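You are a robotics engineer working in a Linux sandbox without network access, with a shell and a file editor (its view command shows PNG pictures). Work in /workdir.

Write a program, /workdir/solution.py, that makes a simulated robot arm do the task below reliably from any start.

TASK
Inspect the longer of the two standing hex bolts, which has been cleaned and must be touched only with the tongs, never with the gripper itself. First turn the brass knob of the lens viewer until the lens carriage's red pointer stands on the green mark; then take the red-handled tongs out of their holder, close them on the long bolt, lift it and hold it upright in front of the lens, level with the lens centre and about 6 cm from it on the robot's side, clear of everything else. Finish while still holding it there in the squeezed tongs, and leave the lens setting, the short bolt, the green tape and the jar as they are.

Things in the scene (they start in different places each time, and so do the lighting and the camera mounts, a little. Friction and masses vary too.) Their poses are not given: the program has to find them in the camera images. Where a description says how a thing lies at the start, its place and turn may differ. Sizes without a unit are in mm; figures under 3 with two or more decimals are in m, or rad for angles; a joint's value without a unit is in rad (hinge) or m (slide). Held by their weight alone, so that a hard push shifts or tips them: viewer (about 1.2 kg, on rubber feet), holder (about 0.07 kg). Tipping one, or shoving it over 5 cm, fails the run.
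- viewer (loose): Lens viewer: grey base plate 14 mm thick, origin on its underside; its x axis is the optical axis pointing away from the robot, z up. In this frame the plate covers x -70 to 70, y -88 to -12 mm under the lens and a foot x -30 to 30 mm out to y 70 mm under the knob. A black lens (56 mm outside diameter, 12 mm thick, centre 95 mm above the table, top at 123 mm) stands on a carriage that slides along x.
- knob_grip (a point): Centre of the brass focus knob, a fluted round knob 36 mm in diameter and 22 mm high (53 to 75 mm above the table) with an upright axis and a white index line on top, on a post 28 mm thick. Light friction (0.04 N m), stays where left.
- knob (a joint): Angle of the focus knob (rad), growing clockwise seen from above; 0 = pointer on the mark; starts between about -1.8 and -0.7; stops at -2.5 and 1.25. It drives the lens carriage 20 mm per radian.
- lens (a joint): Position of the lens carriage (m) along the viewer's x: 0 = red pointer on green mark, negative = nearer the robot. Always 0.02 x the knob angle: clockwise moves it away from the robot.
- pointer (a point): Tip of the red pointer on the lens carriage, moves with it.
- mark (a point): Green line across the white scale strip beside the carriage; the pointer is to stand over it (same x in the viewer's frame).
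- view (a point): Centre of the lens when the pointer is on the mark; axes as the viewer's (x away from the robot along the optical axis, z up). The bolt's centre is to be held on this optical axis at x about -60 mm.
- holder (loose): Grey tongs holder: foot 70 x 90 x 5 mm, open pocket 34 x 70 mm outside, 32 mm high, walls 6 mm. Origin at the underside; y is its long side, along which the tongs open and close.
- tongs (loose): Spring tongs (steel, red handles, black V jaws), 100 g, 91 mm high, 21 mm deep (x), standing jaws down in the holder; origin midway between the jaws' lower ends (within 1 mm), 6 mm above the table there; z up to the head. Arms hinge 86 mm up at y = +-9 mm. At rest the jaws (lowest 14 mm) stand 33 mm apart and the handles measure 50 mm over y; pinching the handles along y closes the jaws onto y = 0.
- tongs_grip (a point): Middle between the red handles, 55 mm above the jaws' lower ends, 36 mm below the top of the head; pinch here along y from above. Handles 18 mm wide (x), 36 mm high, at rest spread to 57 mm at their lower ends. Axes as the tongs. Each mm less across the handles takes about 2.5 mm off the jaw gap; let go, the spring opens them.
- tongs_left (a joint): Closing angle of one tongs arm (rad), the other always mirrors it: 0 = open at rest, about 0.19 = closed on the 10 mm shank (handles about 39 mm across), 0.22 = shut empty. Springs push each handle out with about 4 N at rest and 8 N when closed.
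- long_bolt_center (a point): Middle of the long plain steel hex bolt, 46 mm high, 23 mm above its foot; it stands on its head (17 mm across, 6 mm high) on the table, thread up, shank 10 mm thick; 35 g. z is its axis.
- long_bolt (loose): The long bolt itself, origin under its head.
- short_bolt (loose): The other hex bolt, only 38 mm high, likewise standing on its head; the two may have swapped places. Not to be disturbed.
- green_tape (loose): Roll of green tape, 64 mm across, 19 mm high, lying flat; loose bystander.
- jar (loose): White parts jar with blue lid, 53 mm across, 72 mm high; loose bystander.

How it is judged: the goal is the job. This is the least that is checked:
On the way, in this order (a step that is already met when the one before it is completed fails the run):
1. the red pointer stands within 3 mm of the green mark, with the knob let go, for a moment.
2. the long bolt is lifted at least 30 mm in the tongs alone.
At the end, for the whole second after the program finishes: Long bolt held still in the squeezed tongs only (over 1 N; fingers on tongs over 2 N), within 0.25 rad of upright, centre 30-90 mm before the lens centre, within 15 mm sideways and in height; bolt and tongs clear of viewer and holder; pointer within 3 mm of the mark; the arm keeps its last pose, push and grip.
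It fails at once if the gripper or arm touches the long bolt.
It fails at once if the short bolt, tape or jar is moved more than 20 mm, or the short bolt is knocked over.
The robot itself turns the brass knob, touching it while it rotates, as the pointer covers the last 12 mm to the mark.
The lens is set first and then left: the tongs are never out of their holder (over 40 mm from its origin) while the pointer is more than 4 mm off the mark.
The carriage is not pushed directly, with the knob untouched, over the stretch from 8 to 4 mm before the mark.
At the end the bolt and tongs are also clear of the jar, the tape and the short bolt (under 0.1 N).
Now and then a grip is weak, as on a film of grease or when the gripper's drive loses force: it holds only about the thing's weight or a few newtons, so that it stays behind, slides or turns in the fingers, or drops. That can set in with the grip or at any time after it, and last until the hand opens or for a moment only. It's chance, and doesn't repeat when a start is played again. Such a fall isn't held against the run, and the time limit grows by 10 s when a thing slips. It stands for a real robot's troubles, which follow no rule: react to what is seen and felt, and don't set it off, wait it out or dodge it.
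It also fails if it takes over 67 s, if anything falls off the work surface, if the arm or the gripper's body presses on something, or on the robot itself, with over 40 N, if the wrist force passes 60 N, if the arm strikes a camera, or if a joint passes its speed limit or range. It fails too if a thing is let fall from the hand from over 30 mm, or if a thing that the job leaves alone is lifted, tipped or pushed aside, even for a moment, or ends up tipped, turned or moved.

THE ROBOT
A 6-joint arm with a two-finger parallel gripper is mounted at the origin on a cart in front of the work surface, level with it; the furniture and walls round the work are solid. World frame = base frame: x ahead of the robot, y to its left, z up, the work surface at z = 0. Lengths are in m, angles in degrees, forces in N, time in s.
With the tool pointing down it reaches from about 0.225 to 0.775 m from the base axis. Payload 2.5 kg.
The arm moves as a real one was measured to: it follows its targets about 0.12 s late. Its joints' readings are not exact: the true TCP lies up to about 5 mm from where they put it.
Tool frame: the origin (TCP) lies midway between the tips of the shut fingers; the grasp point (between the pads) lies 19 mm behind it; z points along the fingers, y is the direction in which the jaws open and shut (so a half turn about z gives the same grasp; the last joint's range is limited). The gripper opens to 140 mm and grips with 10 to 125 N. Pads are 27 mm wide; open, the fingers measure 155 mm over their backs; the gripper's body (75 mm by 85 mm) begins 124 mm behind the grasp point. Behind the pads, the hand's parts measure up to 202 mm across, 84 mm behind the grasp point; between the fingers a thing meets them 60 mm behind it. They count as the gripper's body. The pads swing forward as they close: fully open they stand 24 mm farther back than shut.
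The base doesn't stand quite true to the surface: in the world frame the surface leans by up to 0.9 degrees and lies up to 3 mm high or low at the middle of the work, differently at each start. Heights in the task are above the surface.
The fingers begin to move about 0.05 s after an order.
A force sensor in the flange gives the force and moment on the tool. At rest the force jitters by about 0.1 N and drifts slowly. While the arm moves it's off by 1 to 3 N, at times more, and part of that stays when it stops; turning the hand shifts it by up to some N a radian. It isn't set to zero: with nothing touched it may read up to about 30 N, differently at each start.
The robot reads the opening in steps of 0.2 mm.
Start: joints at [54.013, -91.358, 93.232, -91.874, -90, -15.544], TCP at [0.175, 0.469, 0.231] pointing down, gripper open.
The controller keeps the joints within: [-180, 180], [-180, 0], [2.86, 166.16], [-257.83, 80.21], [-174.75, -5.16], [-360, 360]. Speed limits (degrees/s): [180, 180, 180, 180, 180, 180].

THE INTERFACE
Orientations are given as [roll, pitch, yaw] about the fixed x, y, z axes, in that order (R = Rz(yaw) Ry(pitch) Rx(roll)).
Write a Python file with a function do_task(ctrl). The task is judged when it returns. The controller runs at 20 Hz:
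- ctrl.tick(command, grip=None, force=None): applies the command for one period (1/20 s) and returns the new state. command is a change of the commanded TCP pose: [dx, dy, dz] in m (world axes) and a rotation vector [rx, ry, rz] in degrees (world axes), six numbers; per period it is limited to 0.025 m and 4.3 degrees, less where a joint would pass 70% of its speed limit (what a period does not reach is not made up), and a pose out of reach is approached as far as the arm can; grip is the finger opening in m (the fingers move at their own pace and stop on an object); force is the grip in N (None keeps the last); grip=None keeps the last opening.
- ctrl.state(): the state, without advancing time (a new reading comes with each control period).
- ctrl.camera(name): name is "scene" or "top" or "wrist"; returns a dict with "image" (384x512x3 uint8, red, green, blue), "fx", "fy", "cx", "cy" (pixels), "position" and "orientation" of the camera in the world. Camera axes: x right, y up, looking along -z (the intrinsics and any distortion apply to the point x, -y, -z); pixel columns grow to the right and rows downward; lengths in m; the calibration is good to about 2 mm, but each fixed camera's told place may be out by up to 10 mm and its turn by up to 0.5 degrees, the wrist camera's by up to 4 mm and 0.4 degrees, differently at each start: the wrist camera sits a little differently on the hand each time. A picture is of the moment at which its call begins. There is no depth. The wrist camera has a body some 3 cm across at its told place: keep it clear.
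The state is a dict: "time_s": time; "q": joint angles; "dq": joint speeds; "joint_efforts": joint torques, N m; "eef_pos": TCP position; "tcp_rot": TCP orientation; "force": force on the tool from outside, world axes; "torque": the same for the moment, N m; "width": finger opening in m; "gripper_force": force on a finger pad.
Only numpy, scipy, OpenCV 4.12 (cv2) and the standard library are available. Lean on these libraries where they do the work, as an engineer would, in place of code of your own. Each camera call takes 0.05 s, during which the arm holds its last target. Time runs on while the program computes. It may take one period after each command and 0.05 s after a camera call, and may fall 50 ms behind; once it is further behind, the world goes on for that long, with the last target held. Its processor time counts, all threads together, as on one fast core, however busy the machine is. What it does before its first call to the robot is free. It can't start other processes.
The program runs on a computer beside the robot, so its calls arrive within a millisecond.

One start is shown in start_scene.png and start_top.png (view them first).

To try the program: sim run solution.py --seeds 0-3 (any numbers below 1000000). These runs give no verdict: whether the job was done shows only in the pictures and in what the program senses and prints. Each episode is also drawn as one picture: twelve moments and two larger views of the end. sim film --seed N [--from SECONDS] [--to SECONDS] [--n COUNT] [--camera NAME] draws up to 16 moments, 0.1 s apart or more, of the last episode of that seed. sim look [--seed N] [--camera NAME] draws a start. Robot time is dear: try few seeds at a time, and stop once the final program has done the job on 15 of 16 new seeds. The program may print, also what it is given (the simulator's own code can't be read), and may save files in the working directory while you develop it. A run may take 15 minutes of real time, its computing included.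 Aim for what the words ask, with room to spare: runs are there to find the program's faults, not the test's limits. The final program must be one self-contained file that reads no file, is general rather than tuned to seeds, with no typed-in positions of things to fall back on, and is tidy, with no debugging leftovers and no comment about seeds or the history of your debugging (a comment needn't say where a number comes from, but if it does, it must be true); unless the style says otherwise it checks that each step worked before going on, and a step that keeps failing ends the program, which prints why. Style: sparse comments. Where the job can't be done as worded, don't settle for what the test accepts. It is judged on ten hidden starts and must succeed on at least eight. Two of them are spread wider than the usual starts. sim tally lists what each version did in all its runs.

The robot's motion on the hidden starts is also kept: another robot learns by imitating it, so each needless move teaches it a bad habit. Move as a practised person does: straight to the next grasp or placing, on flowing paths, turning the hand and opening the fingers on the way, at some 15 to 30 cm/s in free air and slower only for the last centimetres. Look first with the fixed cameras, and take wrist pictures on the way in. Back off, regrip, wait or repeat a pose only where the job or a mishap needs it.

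View /workdir/start_scene.png

View /workdir/start_top.png

```bash
cd /workdir; ls -la; sim --help; sim run --help; sim look --help; sim film --help; nproc; python3 -V
```

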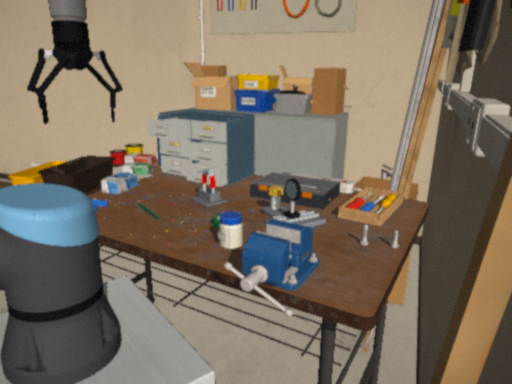

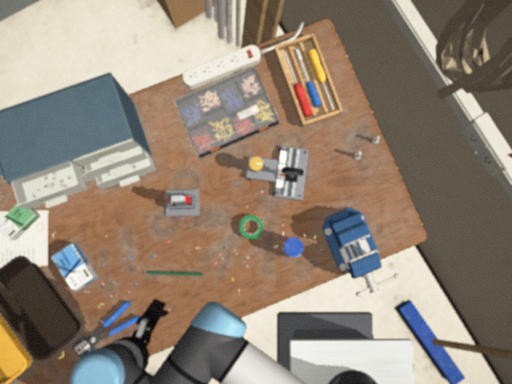

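```text
total 648
drwxr-xr-x  3 agent agent   4096 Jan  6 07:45 .
drwxr-xr-x 23 root  root    4096 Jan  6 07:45 ..
drwxr-xr-x  2 agent agent   4096 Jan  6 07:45 pics
-rw-r--r--  1 agent agent 309829 Jan  1  1970 start_scene.png
-rw-r--r--  1 agent agent 338904 Jan  1  1970 start_top.png
usage: sim [-h] {run,look,film,tally} ...

positional arguments:
  {run,look,film,tally}

options:
  -h, --help            show this help message and exit
usage: sim run [-h] [--seeds SEEDS] [--film] program

positional arguments:
  program

options:
  -h, --help     show this help message and exit
  --seeds SEEDS
  --film
usage: sim look [-h] [--seed SEED] [--camera CAMERA]

options:
  -h, --help       show this help message and exit
  --seed SEED
  --camera CAMERA
usage: sim film [-h] [--seed SEED] [--from START] [--to STOP] [--n N]
                [--camera CAMERA]

options:
  -h, --help       show this help message and exit
  --seed SEED
  --from START
  --to STOP
  --n N
  --camera CAMERA
4
Python 3.13.15
```

```bash
cd /workdir; mkdir -p data; cat > probe.py <<'E'
import numpy as np, pickle, time, os
def do_task(ctrl):
    s=ctrl.state(); print(s)
    d={n:ctrl.camera(n) for n in ("scene","top","wrist")}
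    for n in d: print(n,{k:v for k,v in d[n].items() if k!="image"})
    d["state"]=s
    k=len(os.listdir("/workdir/data"))
    pickle.dump(d,open("/workdir/data/start_%d.pkl"%k,"wb"))
E
sim run probe.py --seeds 0; ls data pics; sim look --seed 1; ls pics; python3 -c "import matplotlib, PIL"; pip list 2>/dev/null
```

```text
seed 0: ran (1.45 s)
  peaks (forces smoothed over 0.04 s; joint_speed as a share of its limit): {'wrist_N': 0.03, 'joint_speed': 0.0}
  printed:
    {'time_s': 0.0, 'q': array([ 54.01250216, -91.35812043,  93.23169242, -91.87378245,
           -90.00021046, -15.54480335]), 'dq': array([ 0.064746  , -0.03313464, -0.1285772 , -0.04279446, -0.09578538,
            0.00218855]), 'joint_efforts': array([-3.72555020e-03, -2.30820966e+01, -2.36863682e+01, -2.64296974e+00,
           -1.86353662e-02,  5.96438329e-03]), 'eef_pos': array([0.1746376 , 0.46851912, 0.23119886]), 'tcp_rot': array([ 1.79999741e+02, -1.46359473e-04,  6.95573055e+01]), 'force': array([ 2.71586398,  4.62097432, -7.70192639]), 'torque': array([ 0.11416793, -0.15300979, -0.05036546]), 'gripper_force': 0.0, 'width': 0.140068}
    scene {'fx': 396.42560816634256, 'fy': 396.42560816634256, 'cx': 252.40184035727242, 'cy': 191.88484533568783, 'position': array([-0.05737627, -0.53981051,  0.38914815]), 'orientation': array([ 71.85066494,   2.2425624 , -37.72168231])}
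    top {'fx': 525.0743217788656, 'fy': 525.0743217788656, 'cx': 268.21275477565575, 'cy': 199.049703610471, 'position': array([0.34358782, 0.21378347, 1.39140072]), 'orientation': array([  7.61718446,   0.37963831, -90.01174593])}
    wrist {'fx': 294.6432596211845, 'fy': 294.6432596211845, 'cx': 259.648371716796, 'cy': 191.8160343657843, 'position': array([0.20184726, 0.5450898 , 0.45408059]), 'orientation': array([-1.39198133e+01, -4.14478045e-03, -2.04065577e+01])}
1 run
data:
start_0.pkl

pics:
picture: /workdir/pics/look_1.png
look_1.png
Traceback (most recent call last):
  File "<string>", line 1, in <module>
    import matplotlib, PIL
ModuleNotFoundError: No module named 'matplotlib'
```

```bash
cd /workdir; python3 -c "
import cv2,pickle,numpy as np
print(cv2.imread('pics/look_1.png').shape)
d=pickle.load(open('data/start_0.pkl','rb'))
im=[cv2.resize(d[n]['image'][...,::-1],None,fx=2,fy=2,interpolation=cv2.INTER_CUBIC) for n in ('scene','top','wrist')]
cv2.imwrite('pics/a.png',np.vstack([np.hstack(im[:2]),np.hstack([im[2],im[2]*0])]))
"
```

View /workdir/pics/look_1.png

View /workdir/pics/a.png

```text
(384, 512, 3)
```

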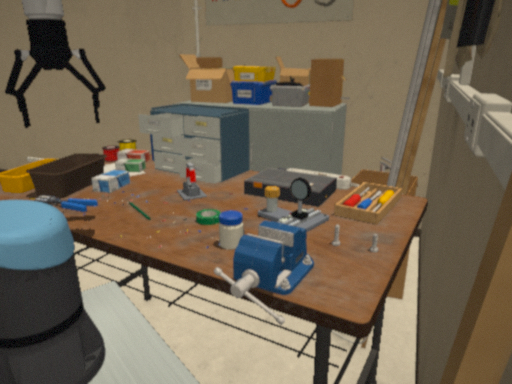

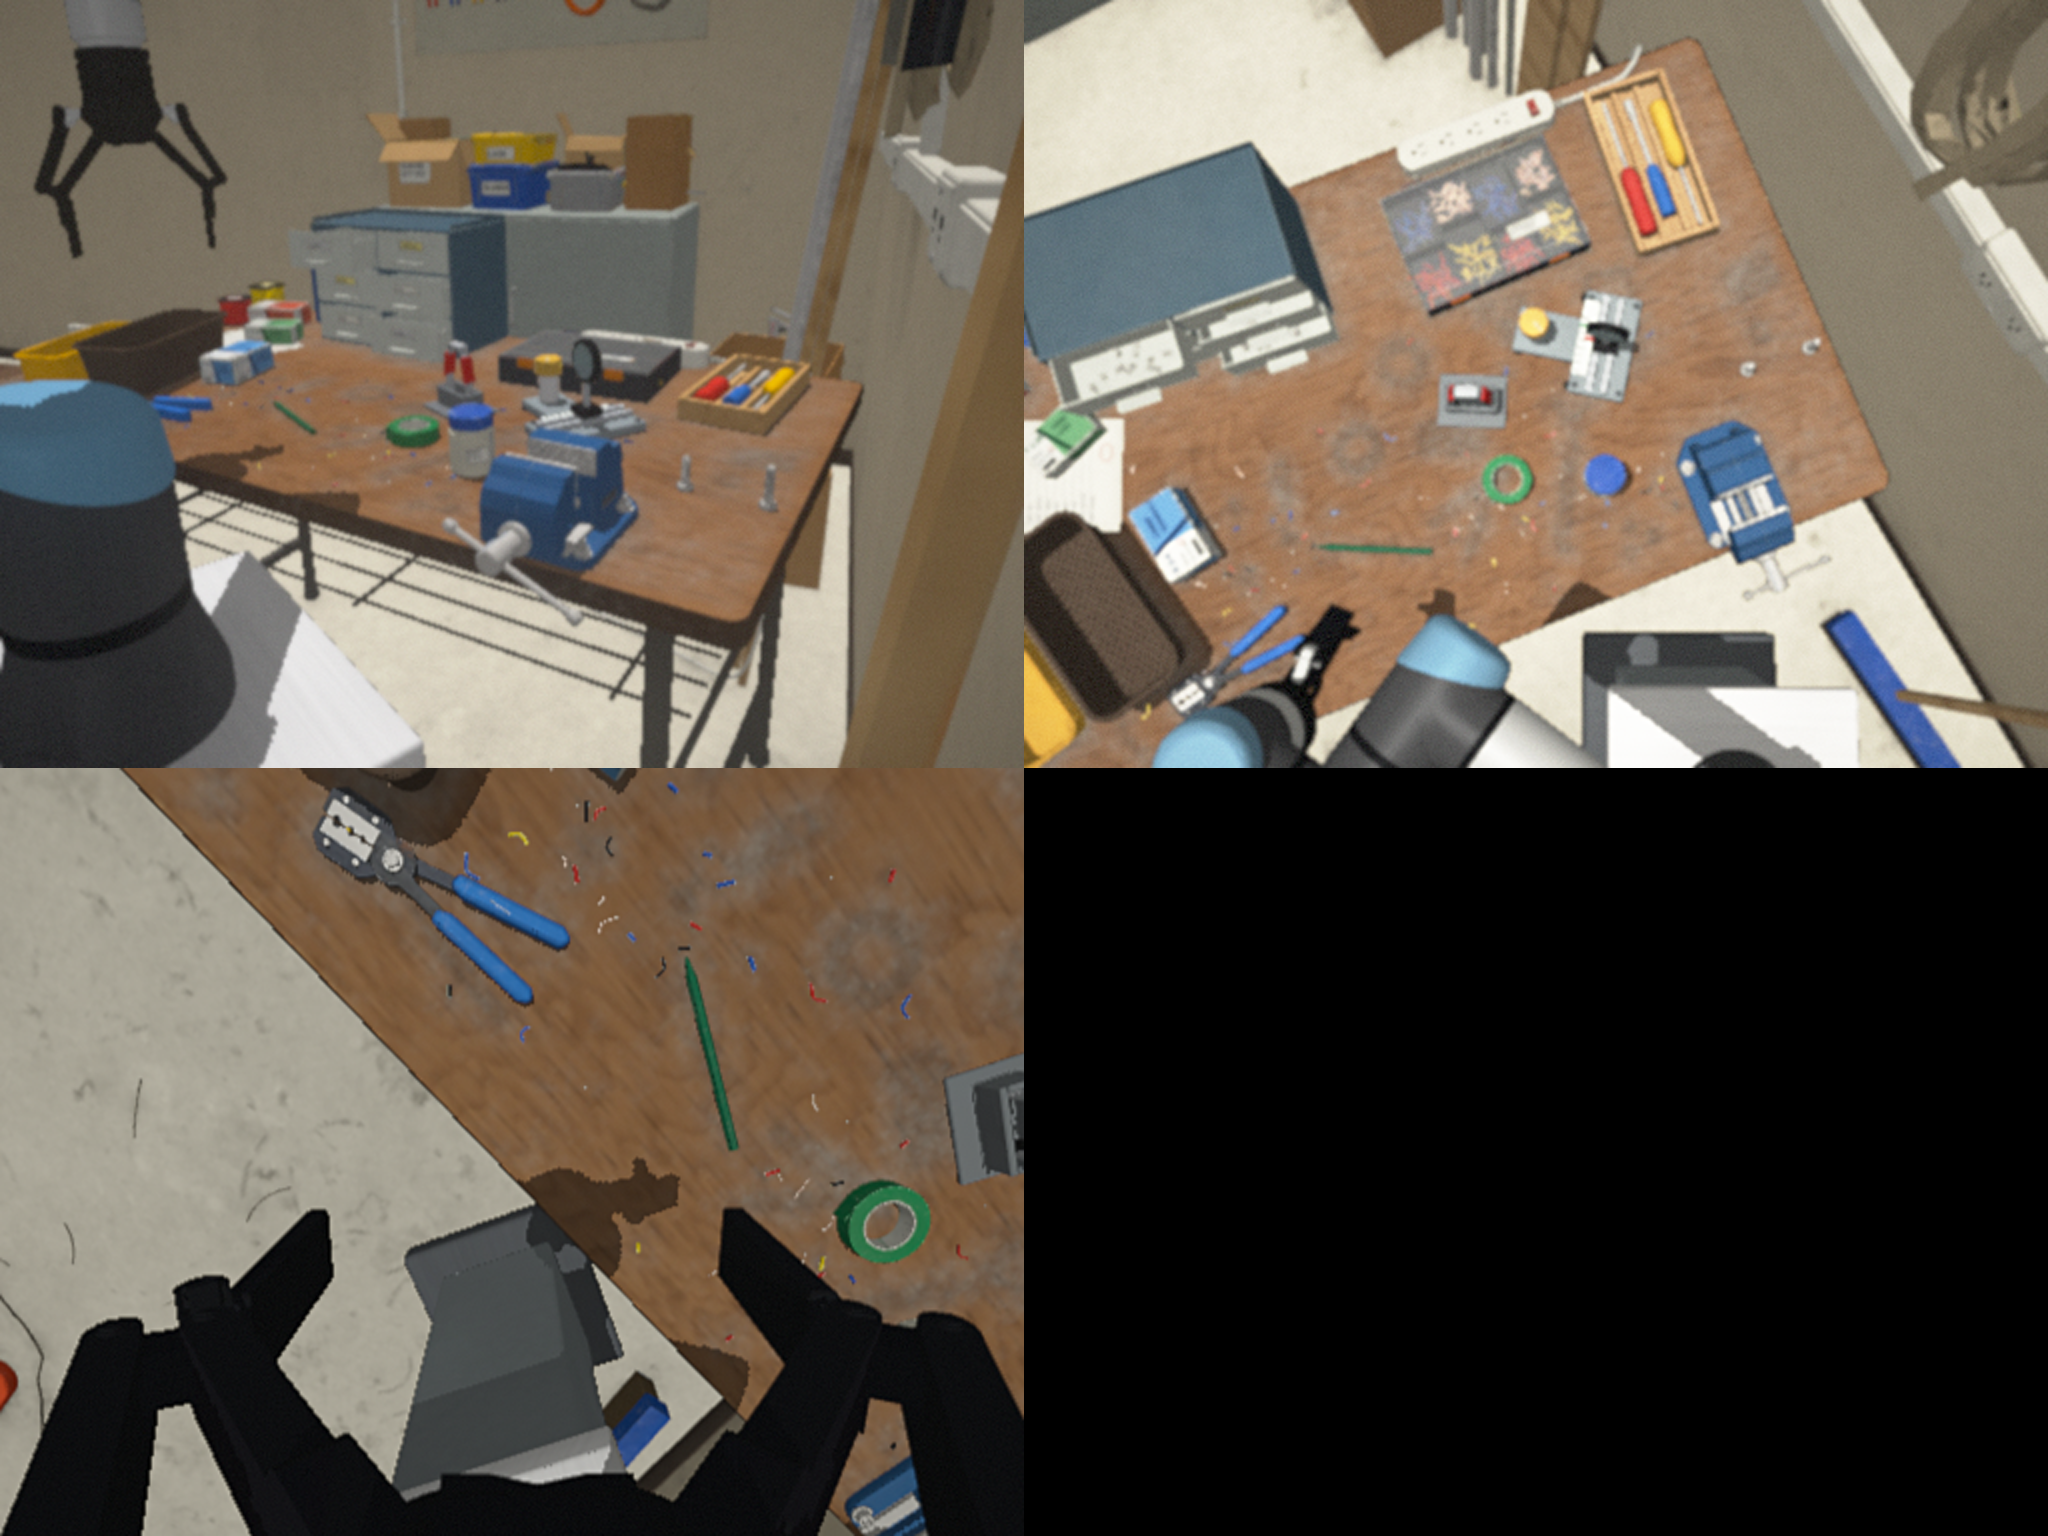

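```bash
cd /workdir; sed -i '/print/d; s/^def do_task(ctrl):/def do_task(ctrl):\n    s=ctrl.state()/' probe.py; cat probe.py; time sim run probe.py --seeds 1-15 | tail -5; python3 -c "
import cv2,pickle,numpy as np,glob
ims=[pickle.load(open('data/start_%d.pkl'%k,'rb'))['top']['image'][...,::-1] for k in range(len(glob.glob('data/start*')))]
print(len(ims))
cv2.imwrite('pics/a.png',np.vstack([np.hstack(ims[i*4:i*4+4]) for i in range(len(ims)//4)]))
ims=[pickle.load(open('data/start_%d.pkl'%k,'rb'))['scene']['image'][...,::-1] for k in range(len(glob.glob('data/start*')))]
cv2.imwrite('pics/b.png',np.vstack([np.hstack(ims[i*4:i*4+4]) for i in range(len(ims)//4)]))
"
```

View /workdir/pics/a.png

View /workdir/pics/b.png

```text
import numpy as np, pickle, time, os
def do_task(ctrl):
    s=ctrl.state()
    d={n:ctrl.camera(n) for n in ("scene","top","wrist")}
    d["state"]=s
    k=len(os.listdir("/workdir/data"))
    pickle.dump(d,open("/workdir/data/start_%d.pkl"%k,"wb"))
seed 14: ran (1.45 s)
  peaks (forces smoothed over 0.04 s; joint_speed as a share of its limit): {'wrist_N': 0.02, 'joint_speed': 0.0}
seed 15: ran (1.45 s)
  peaks (forces smoothed over 0.04 s; joint_speed as a share of its limit): {'wrist_N': 0.02, 'joint_speed': 0.0}
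15 run
16

real	1m9.597s
user	0m0.068s
sys	0m0.017s
```

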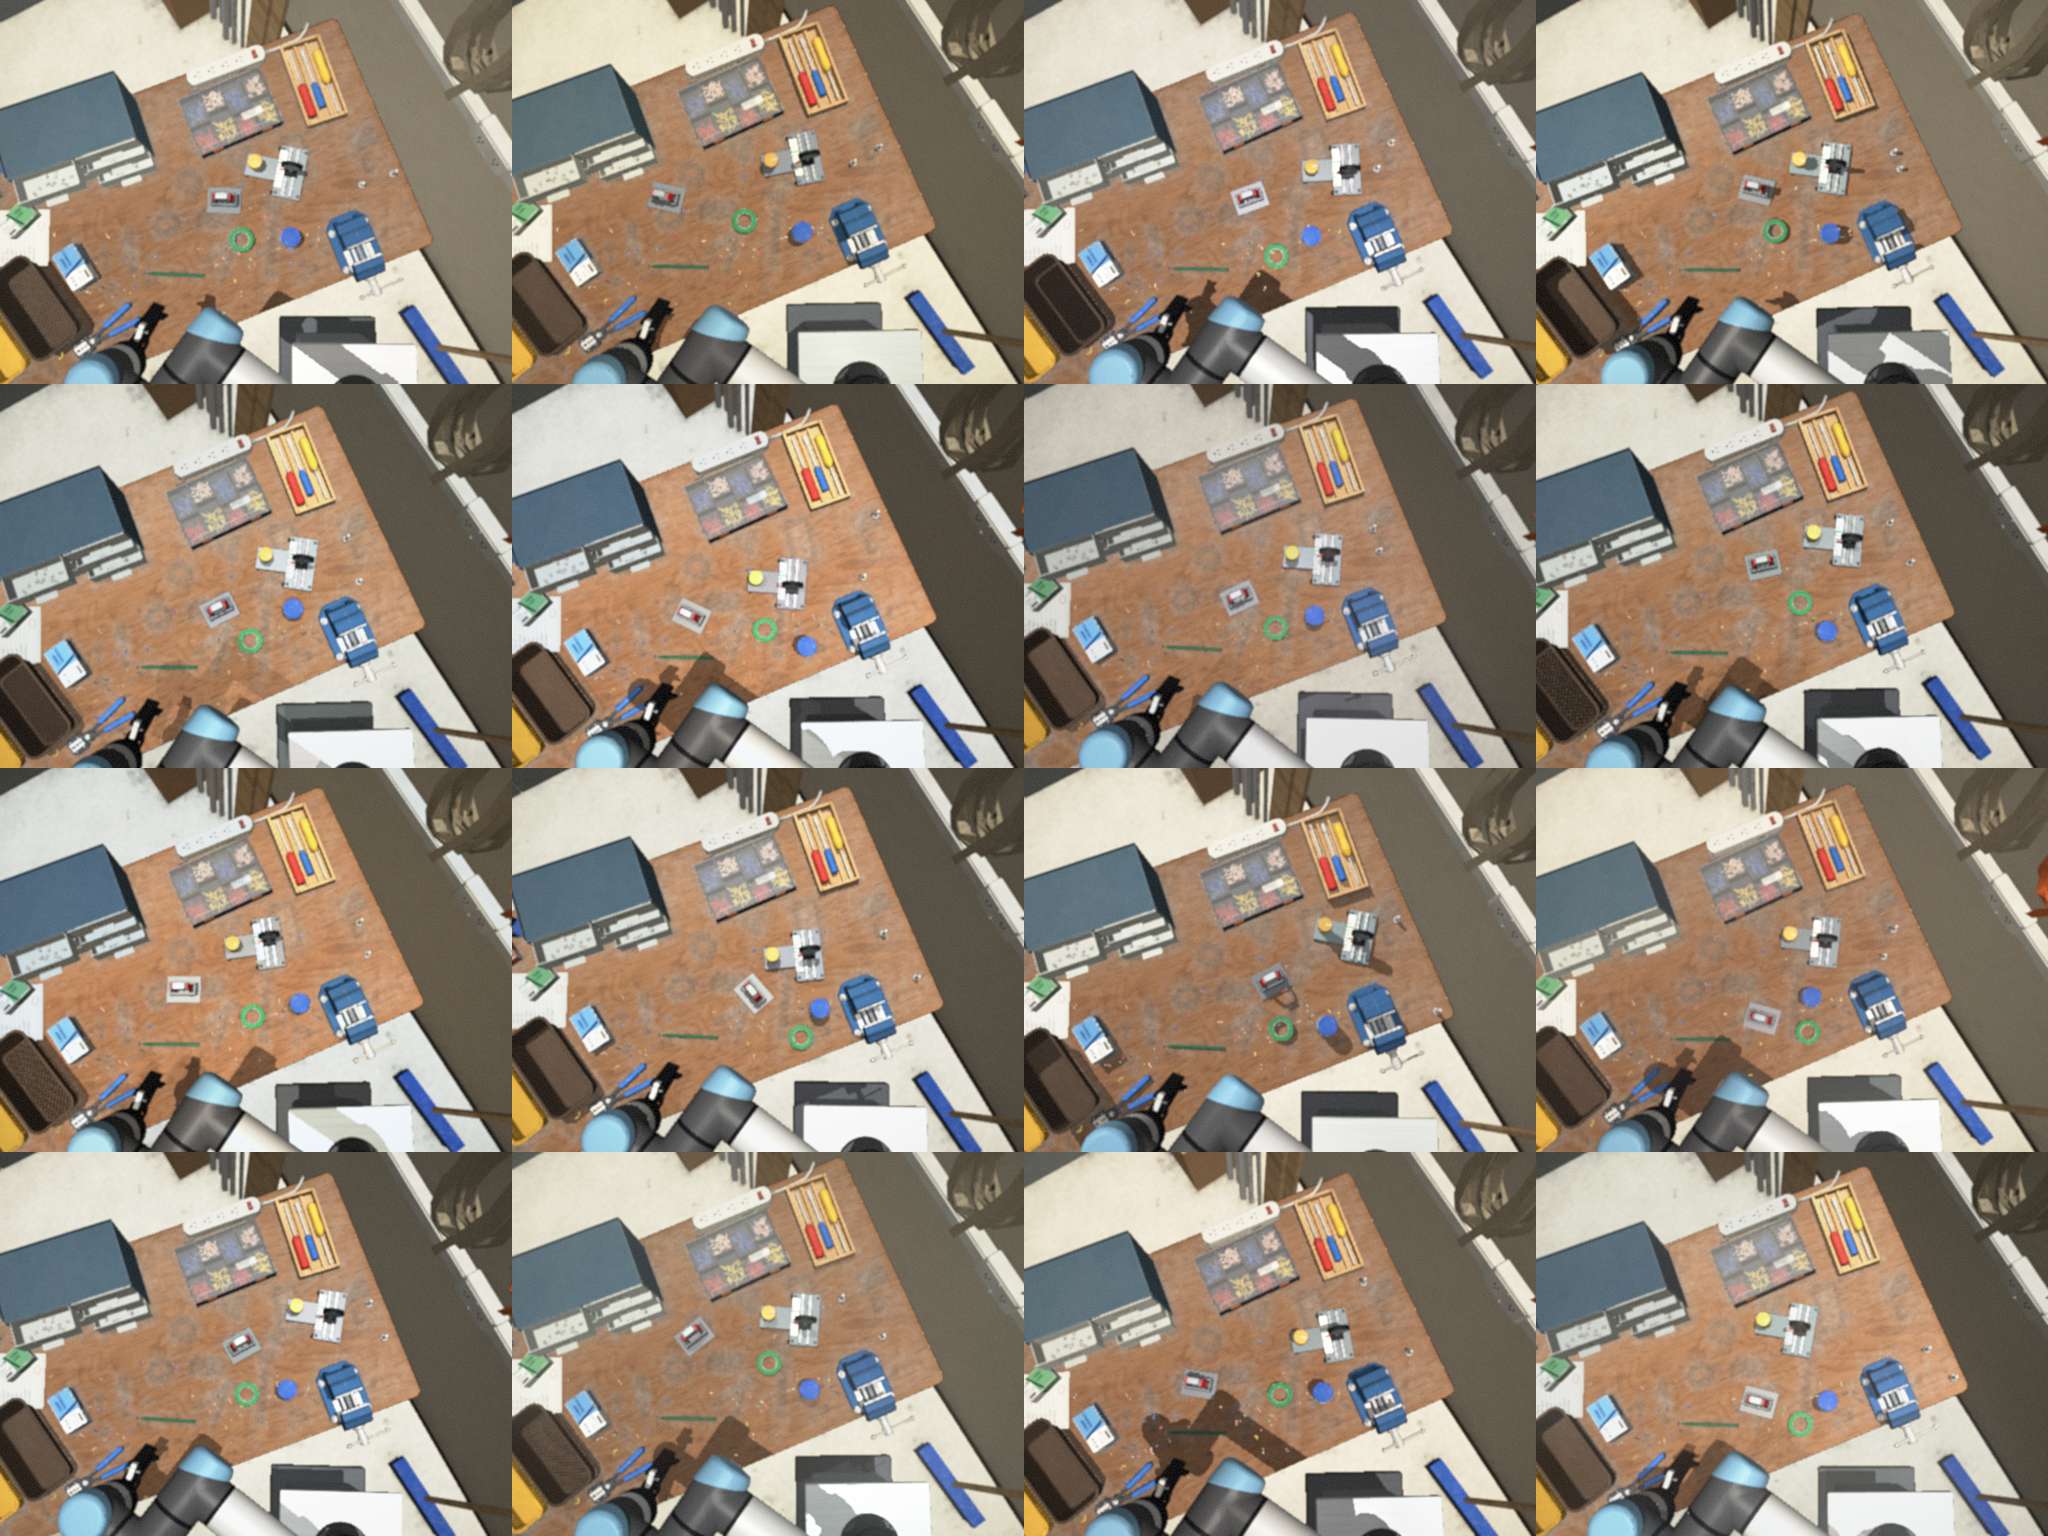

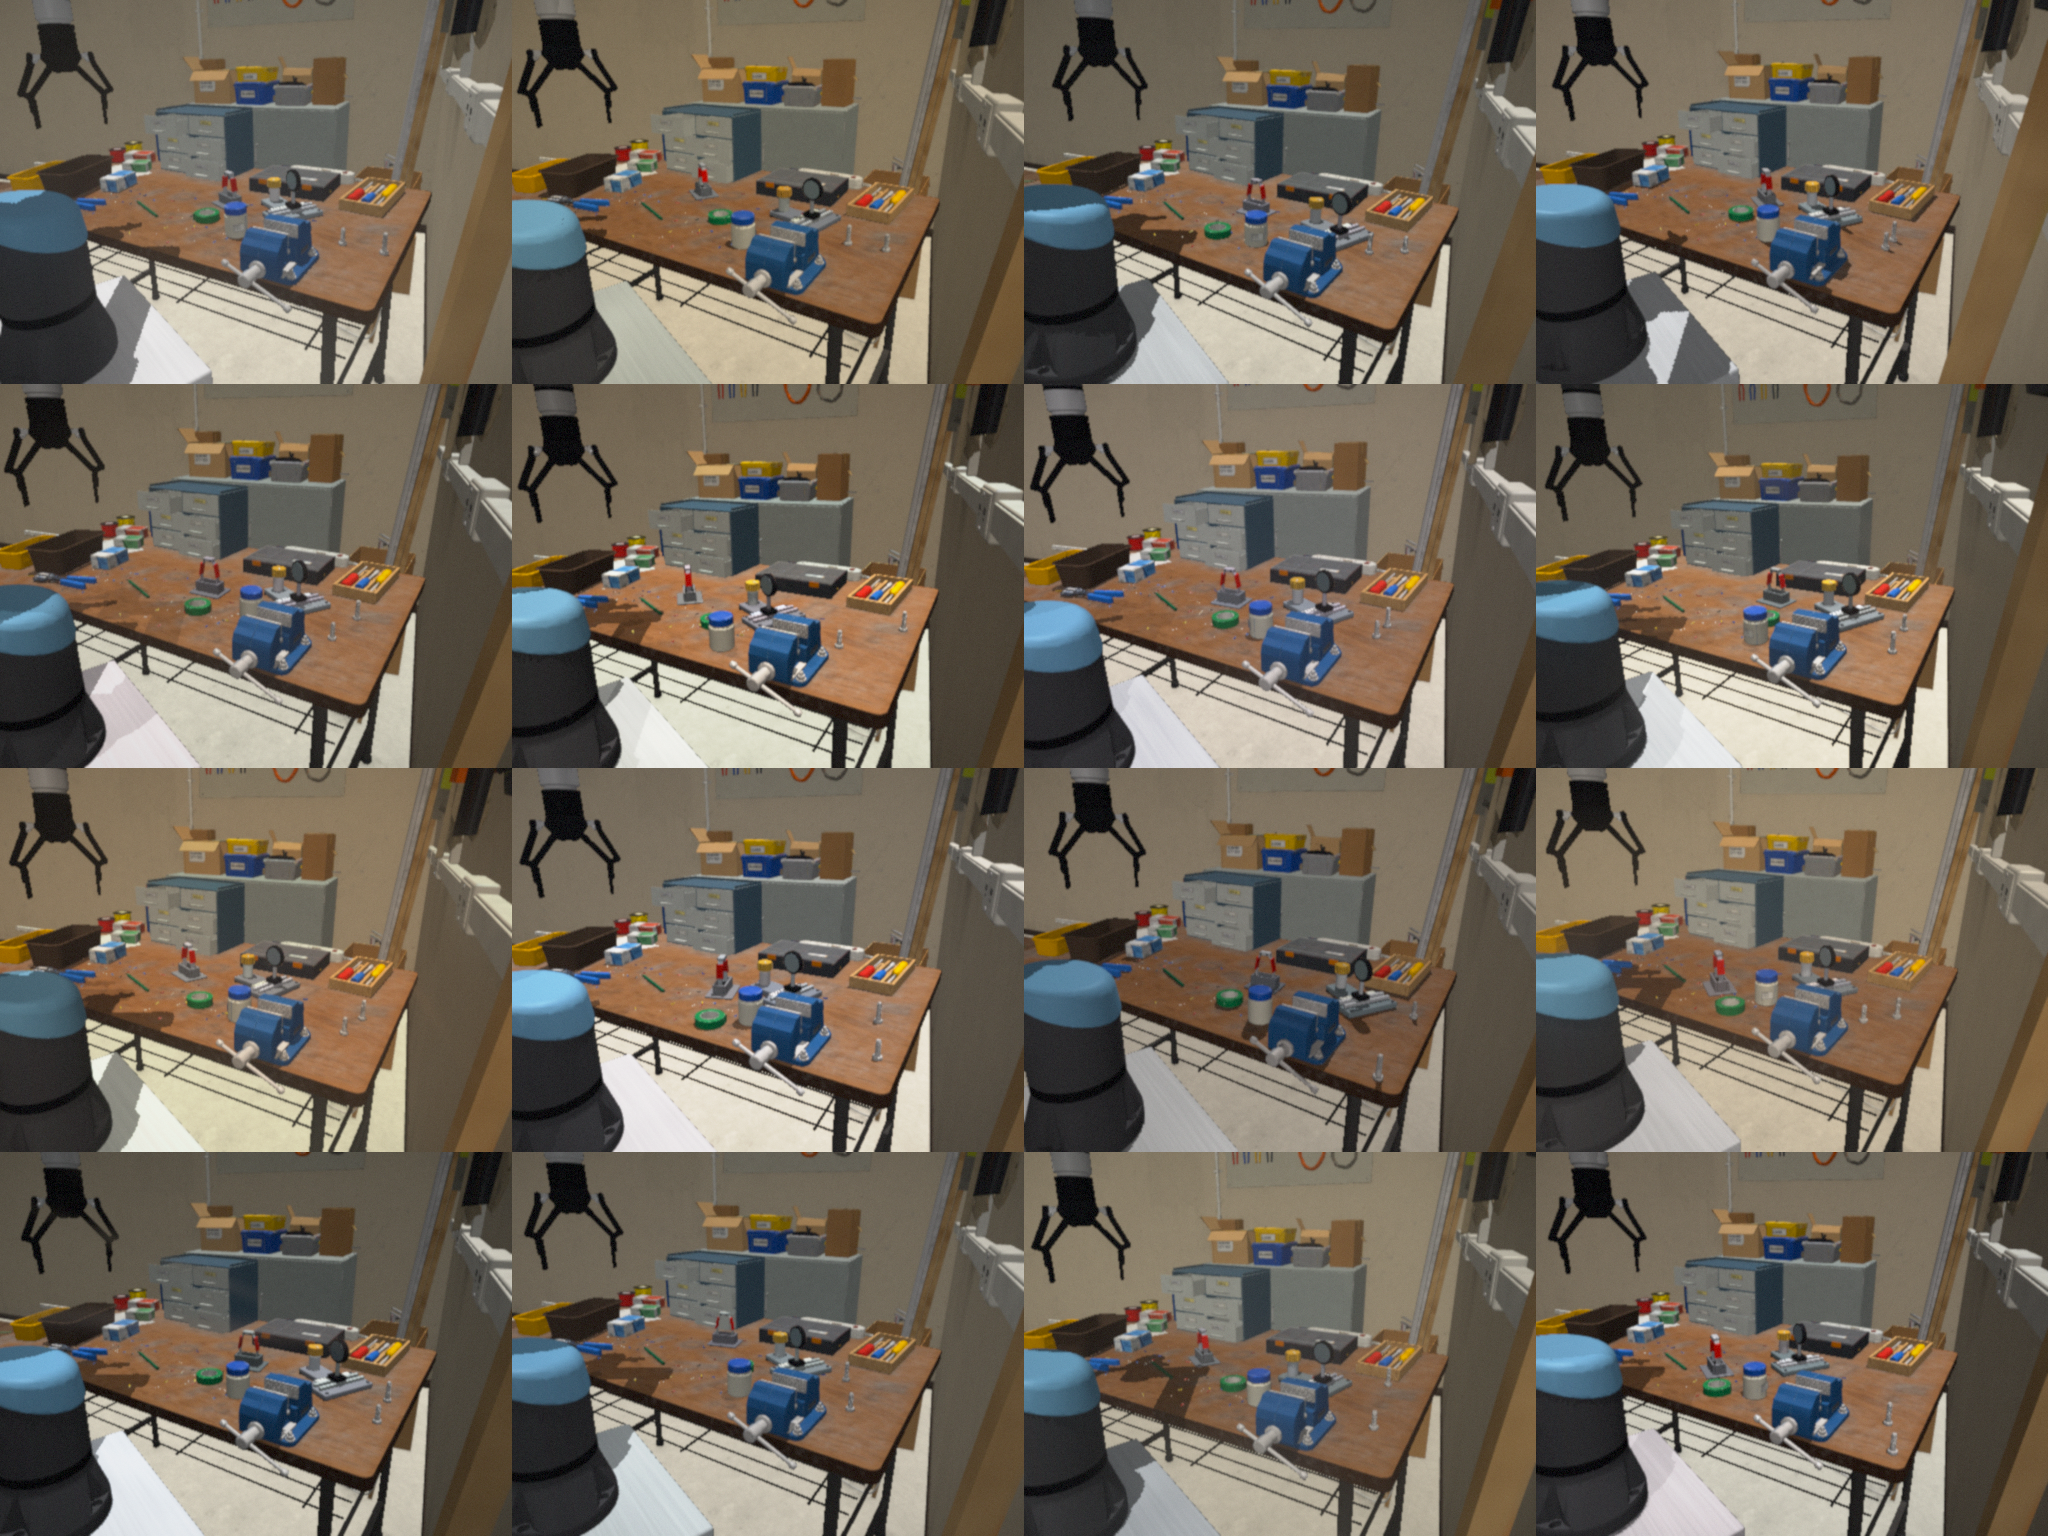

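```bash
cd /workdir; cat > util.py <<'E'
import cv2,pickle,numpy as np
from scipy.spatial.transform import Rotation as Rot
def RR(o): return Rot.from_euler('xyz',o,degrees=True).as_matrix()
def proj(c,P):
    q=(np.asarray(P,float)-c['position'])@RR(c['orientation'])
    return np.stack([c['cx']+c['fx']*q[...,0]/-q[...,2],c['cy']+c['fy']*q[...,1]/q[...,2]],-1)
def back(c,uv,z):
    uv=np.asarray(uv,float)
    d=np.stack([(uv[...,0]-c['cx'])/c['fx'],-(uv[...,1]-c['cy'])/c['fy'],-np.ones(uv.shape[:-1])],-1)@RR(c['orientation']).T
    return c['position']+d*((z-c['position'][2])/d[...,2])[...,None]
def rect(c,x0,x1,y0,y1,z,res,grid=0.05):
    X,Y=np.meshgrid(np.arange(x1,x0,-res),np.arange(y1,y0,-res),indexing='ij')
    uv=proj(c,np.stack([X,Y,X*0+z],-1)).astype(np.float32)
    im=cv2.remap(c['image'],uv[...,0],uv[...,1],cv2.INTER_CUBIC)[...,::-1].copy()
    if grid:
        for x in np.arange(np.ceil(x0/grid),x1/grid)*grid:
            r=int((x1-x)/res); cv2.line(im,(0,r),(12,r),(0,255,255),1); cv2.putText(im,'%.2f'%x,(14,r+4),0,.4,(0,255,255))
        for y in np.arange(np.ceil(y0/grid),y1/grid)*grid:
            r=int((y1-y)/res); cv2.line(im,(r,0),(r,12),(0,255,255),1); cv2.putText(im,'%.2f'%y,(r-15,24),0,.4,(0,255,255))
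    return im
def L(f): return pickle.load(open(f,'rb'))
E
python3 -c "
from util import *
ims=[rect(L('data/start_%d.pkl'%k)['top'],0.15,0.85,-0.35,0.55,0.0,0.001) for k in (0,9,10,14)]
cv2.imwrite('pics/a.png',np.vstack([np.hstack(ims[:2]),np.hstack(ims[2:])]))
for k in range(16):
    d=L('data/start_%d.pkl'%k);s=d['state'];R=RR(s['tcp_rot']);w=d['wrist']
    print(np.round(R.T@(w['position']-s['eef_pos']),4),np.round(Rot.from_matrix(R.T@RR(w['orientation'])).as_euler('xyz',degrees=True),2),round(w['fx'],1),round(w['cx'],1),round(w['cy'],1),np.round(d['top']['position'],3),round(d['top']['fx']),np.round(s['force'],1))
"
```

View /workdir/pics/a.png

```text
[ 0.0813 -0.0012 -0.2229] [166.08   0.    89.96] 294.6 259.6 191.8 [0.344 0.214 1.391] 525 [ 2.7  4.6 -7.7]
[ 0.0813 -0.0013 -0.2229] [166.08   0.    89.96] 294.6 259.6 191.8 [0.355 0.217 1.383] 525 [ 0.5 -4.8 -2. ]
[ 0.0813 -0.0013 -0.2229] [166.08   0.    89.96] 294.6 259.6 191.8 [0.322 0.201 1.403] 525 [2.3 0.3 0.8]
[ 0.0813 -0.0013 -0.2229] [166.08   0.    89.96] 294.6 259.6 191.8 [0.324 0.192 1.413] 525 [-0.2 -1.5 -6.7]
[ 0.0813 -0.0013 -0.2229] [166.08   0.    89.96] 294.6 259.6 191.8 [0.353 0.217 1.38 ] 525 [-6.1 -0.8 -1.7]
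[ 0.0813 -0.0012 -0.2229] [166.08   0.    89.96] 294.6 259.6 191.8 [0.317 0.195 1.406] 525 [ 0.8 -5.3 -1.1]
[ 0.0813 -0.0013 -0.2229] [166.08   0.    89.96] 294.6 259.6 191.8 [0.338 0.192 1.415] 525 [-2.2  6.3  0.7]
[ 0.0813 -0.0013 -0.2229] [166.08   0.    89.96] 294.6 259.6 191.8 [0.329 0.206 1.379] 525 [ 1.4 -4.4  0.4]
[ 0.0813 -0.0013 -0.2229] [166.08   0.    89.96] 294.6 259.6 191.8 [0.323 0.22  1.403] 525 [-0.2 -0.1  4.1]
[ 0.0812 -0.0012 -0.2229] [166.08   0.    89.96] 294.6 259.6 191.8 [0.331 0.218 1.408] 525 [-2.4 -1.6 -3.1]
[ 0.0813 -0.0013 -0.2229] [166.08   0.    89.96] 294.6 259.6 191.8 [0.307 0.219 1.377] 525 [-3.7  2.5 -3.1]
[ 0.0813 -0.0012 -0.2229] [166.08   0.    89.96] 294.6 259.6 191.8 [0.344 0.199 1.415] 525 [1.8 8.3 4.8]
[ 0.0813 -0.0012 -0.2229] [166.08   0.    89.96] 294.6 259.6 191.8 [0.305 0.216 1.41 ] 525 [ 2.5  6.1 -1.6]
[ 0.0812 -0.0013 -0.2229] [166.08   0.    89.96] 294.6 259.6 191.8 [0.353 0.195 1.392] 525 [-1.7 10.6  2.9]
[ 0.0812 -0.0013 -0.2229] [166.08   0.    89.96] 294.6 259.6 191.8 [0.306 0.22  1.38 ] 525 [ 3.1  2.1 -1.1]
[ 0.0813 -0.0013 -0.2229] [166.08   0.    89.96] 294.6 259.6 191.8 [0.319 0.181 1.378] 525 [-0.8 -1.   1.8]
```

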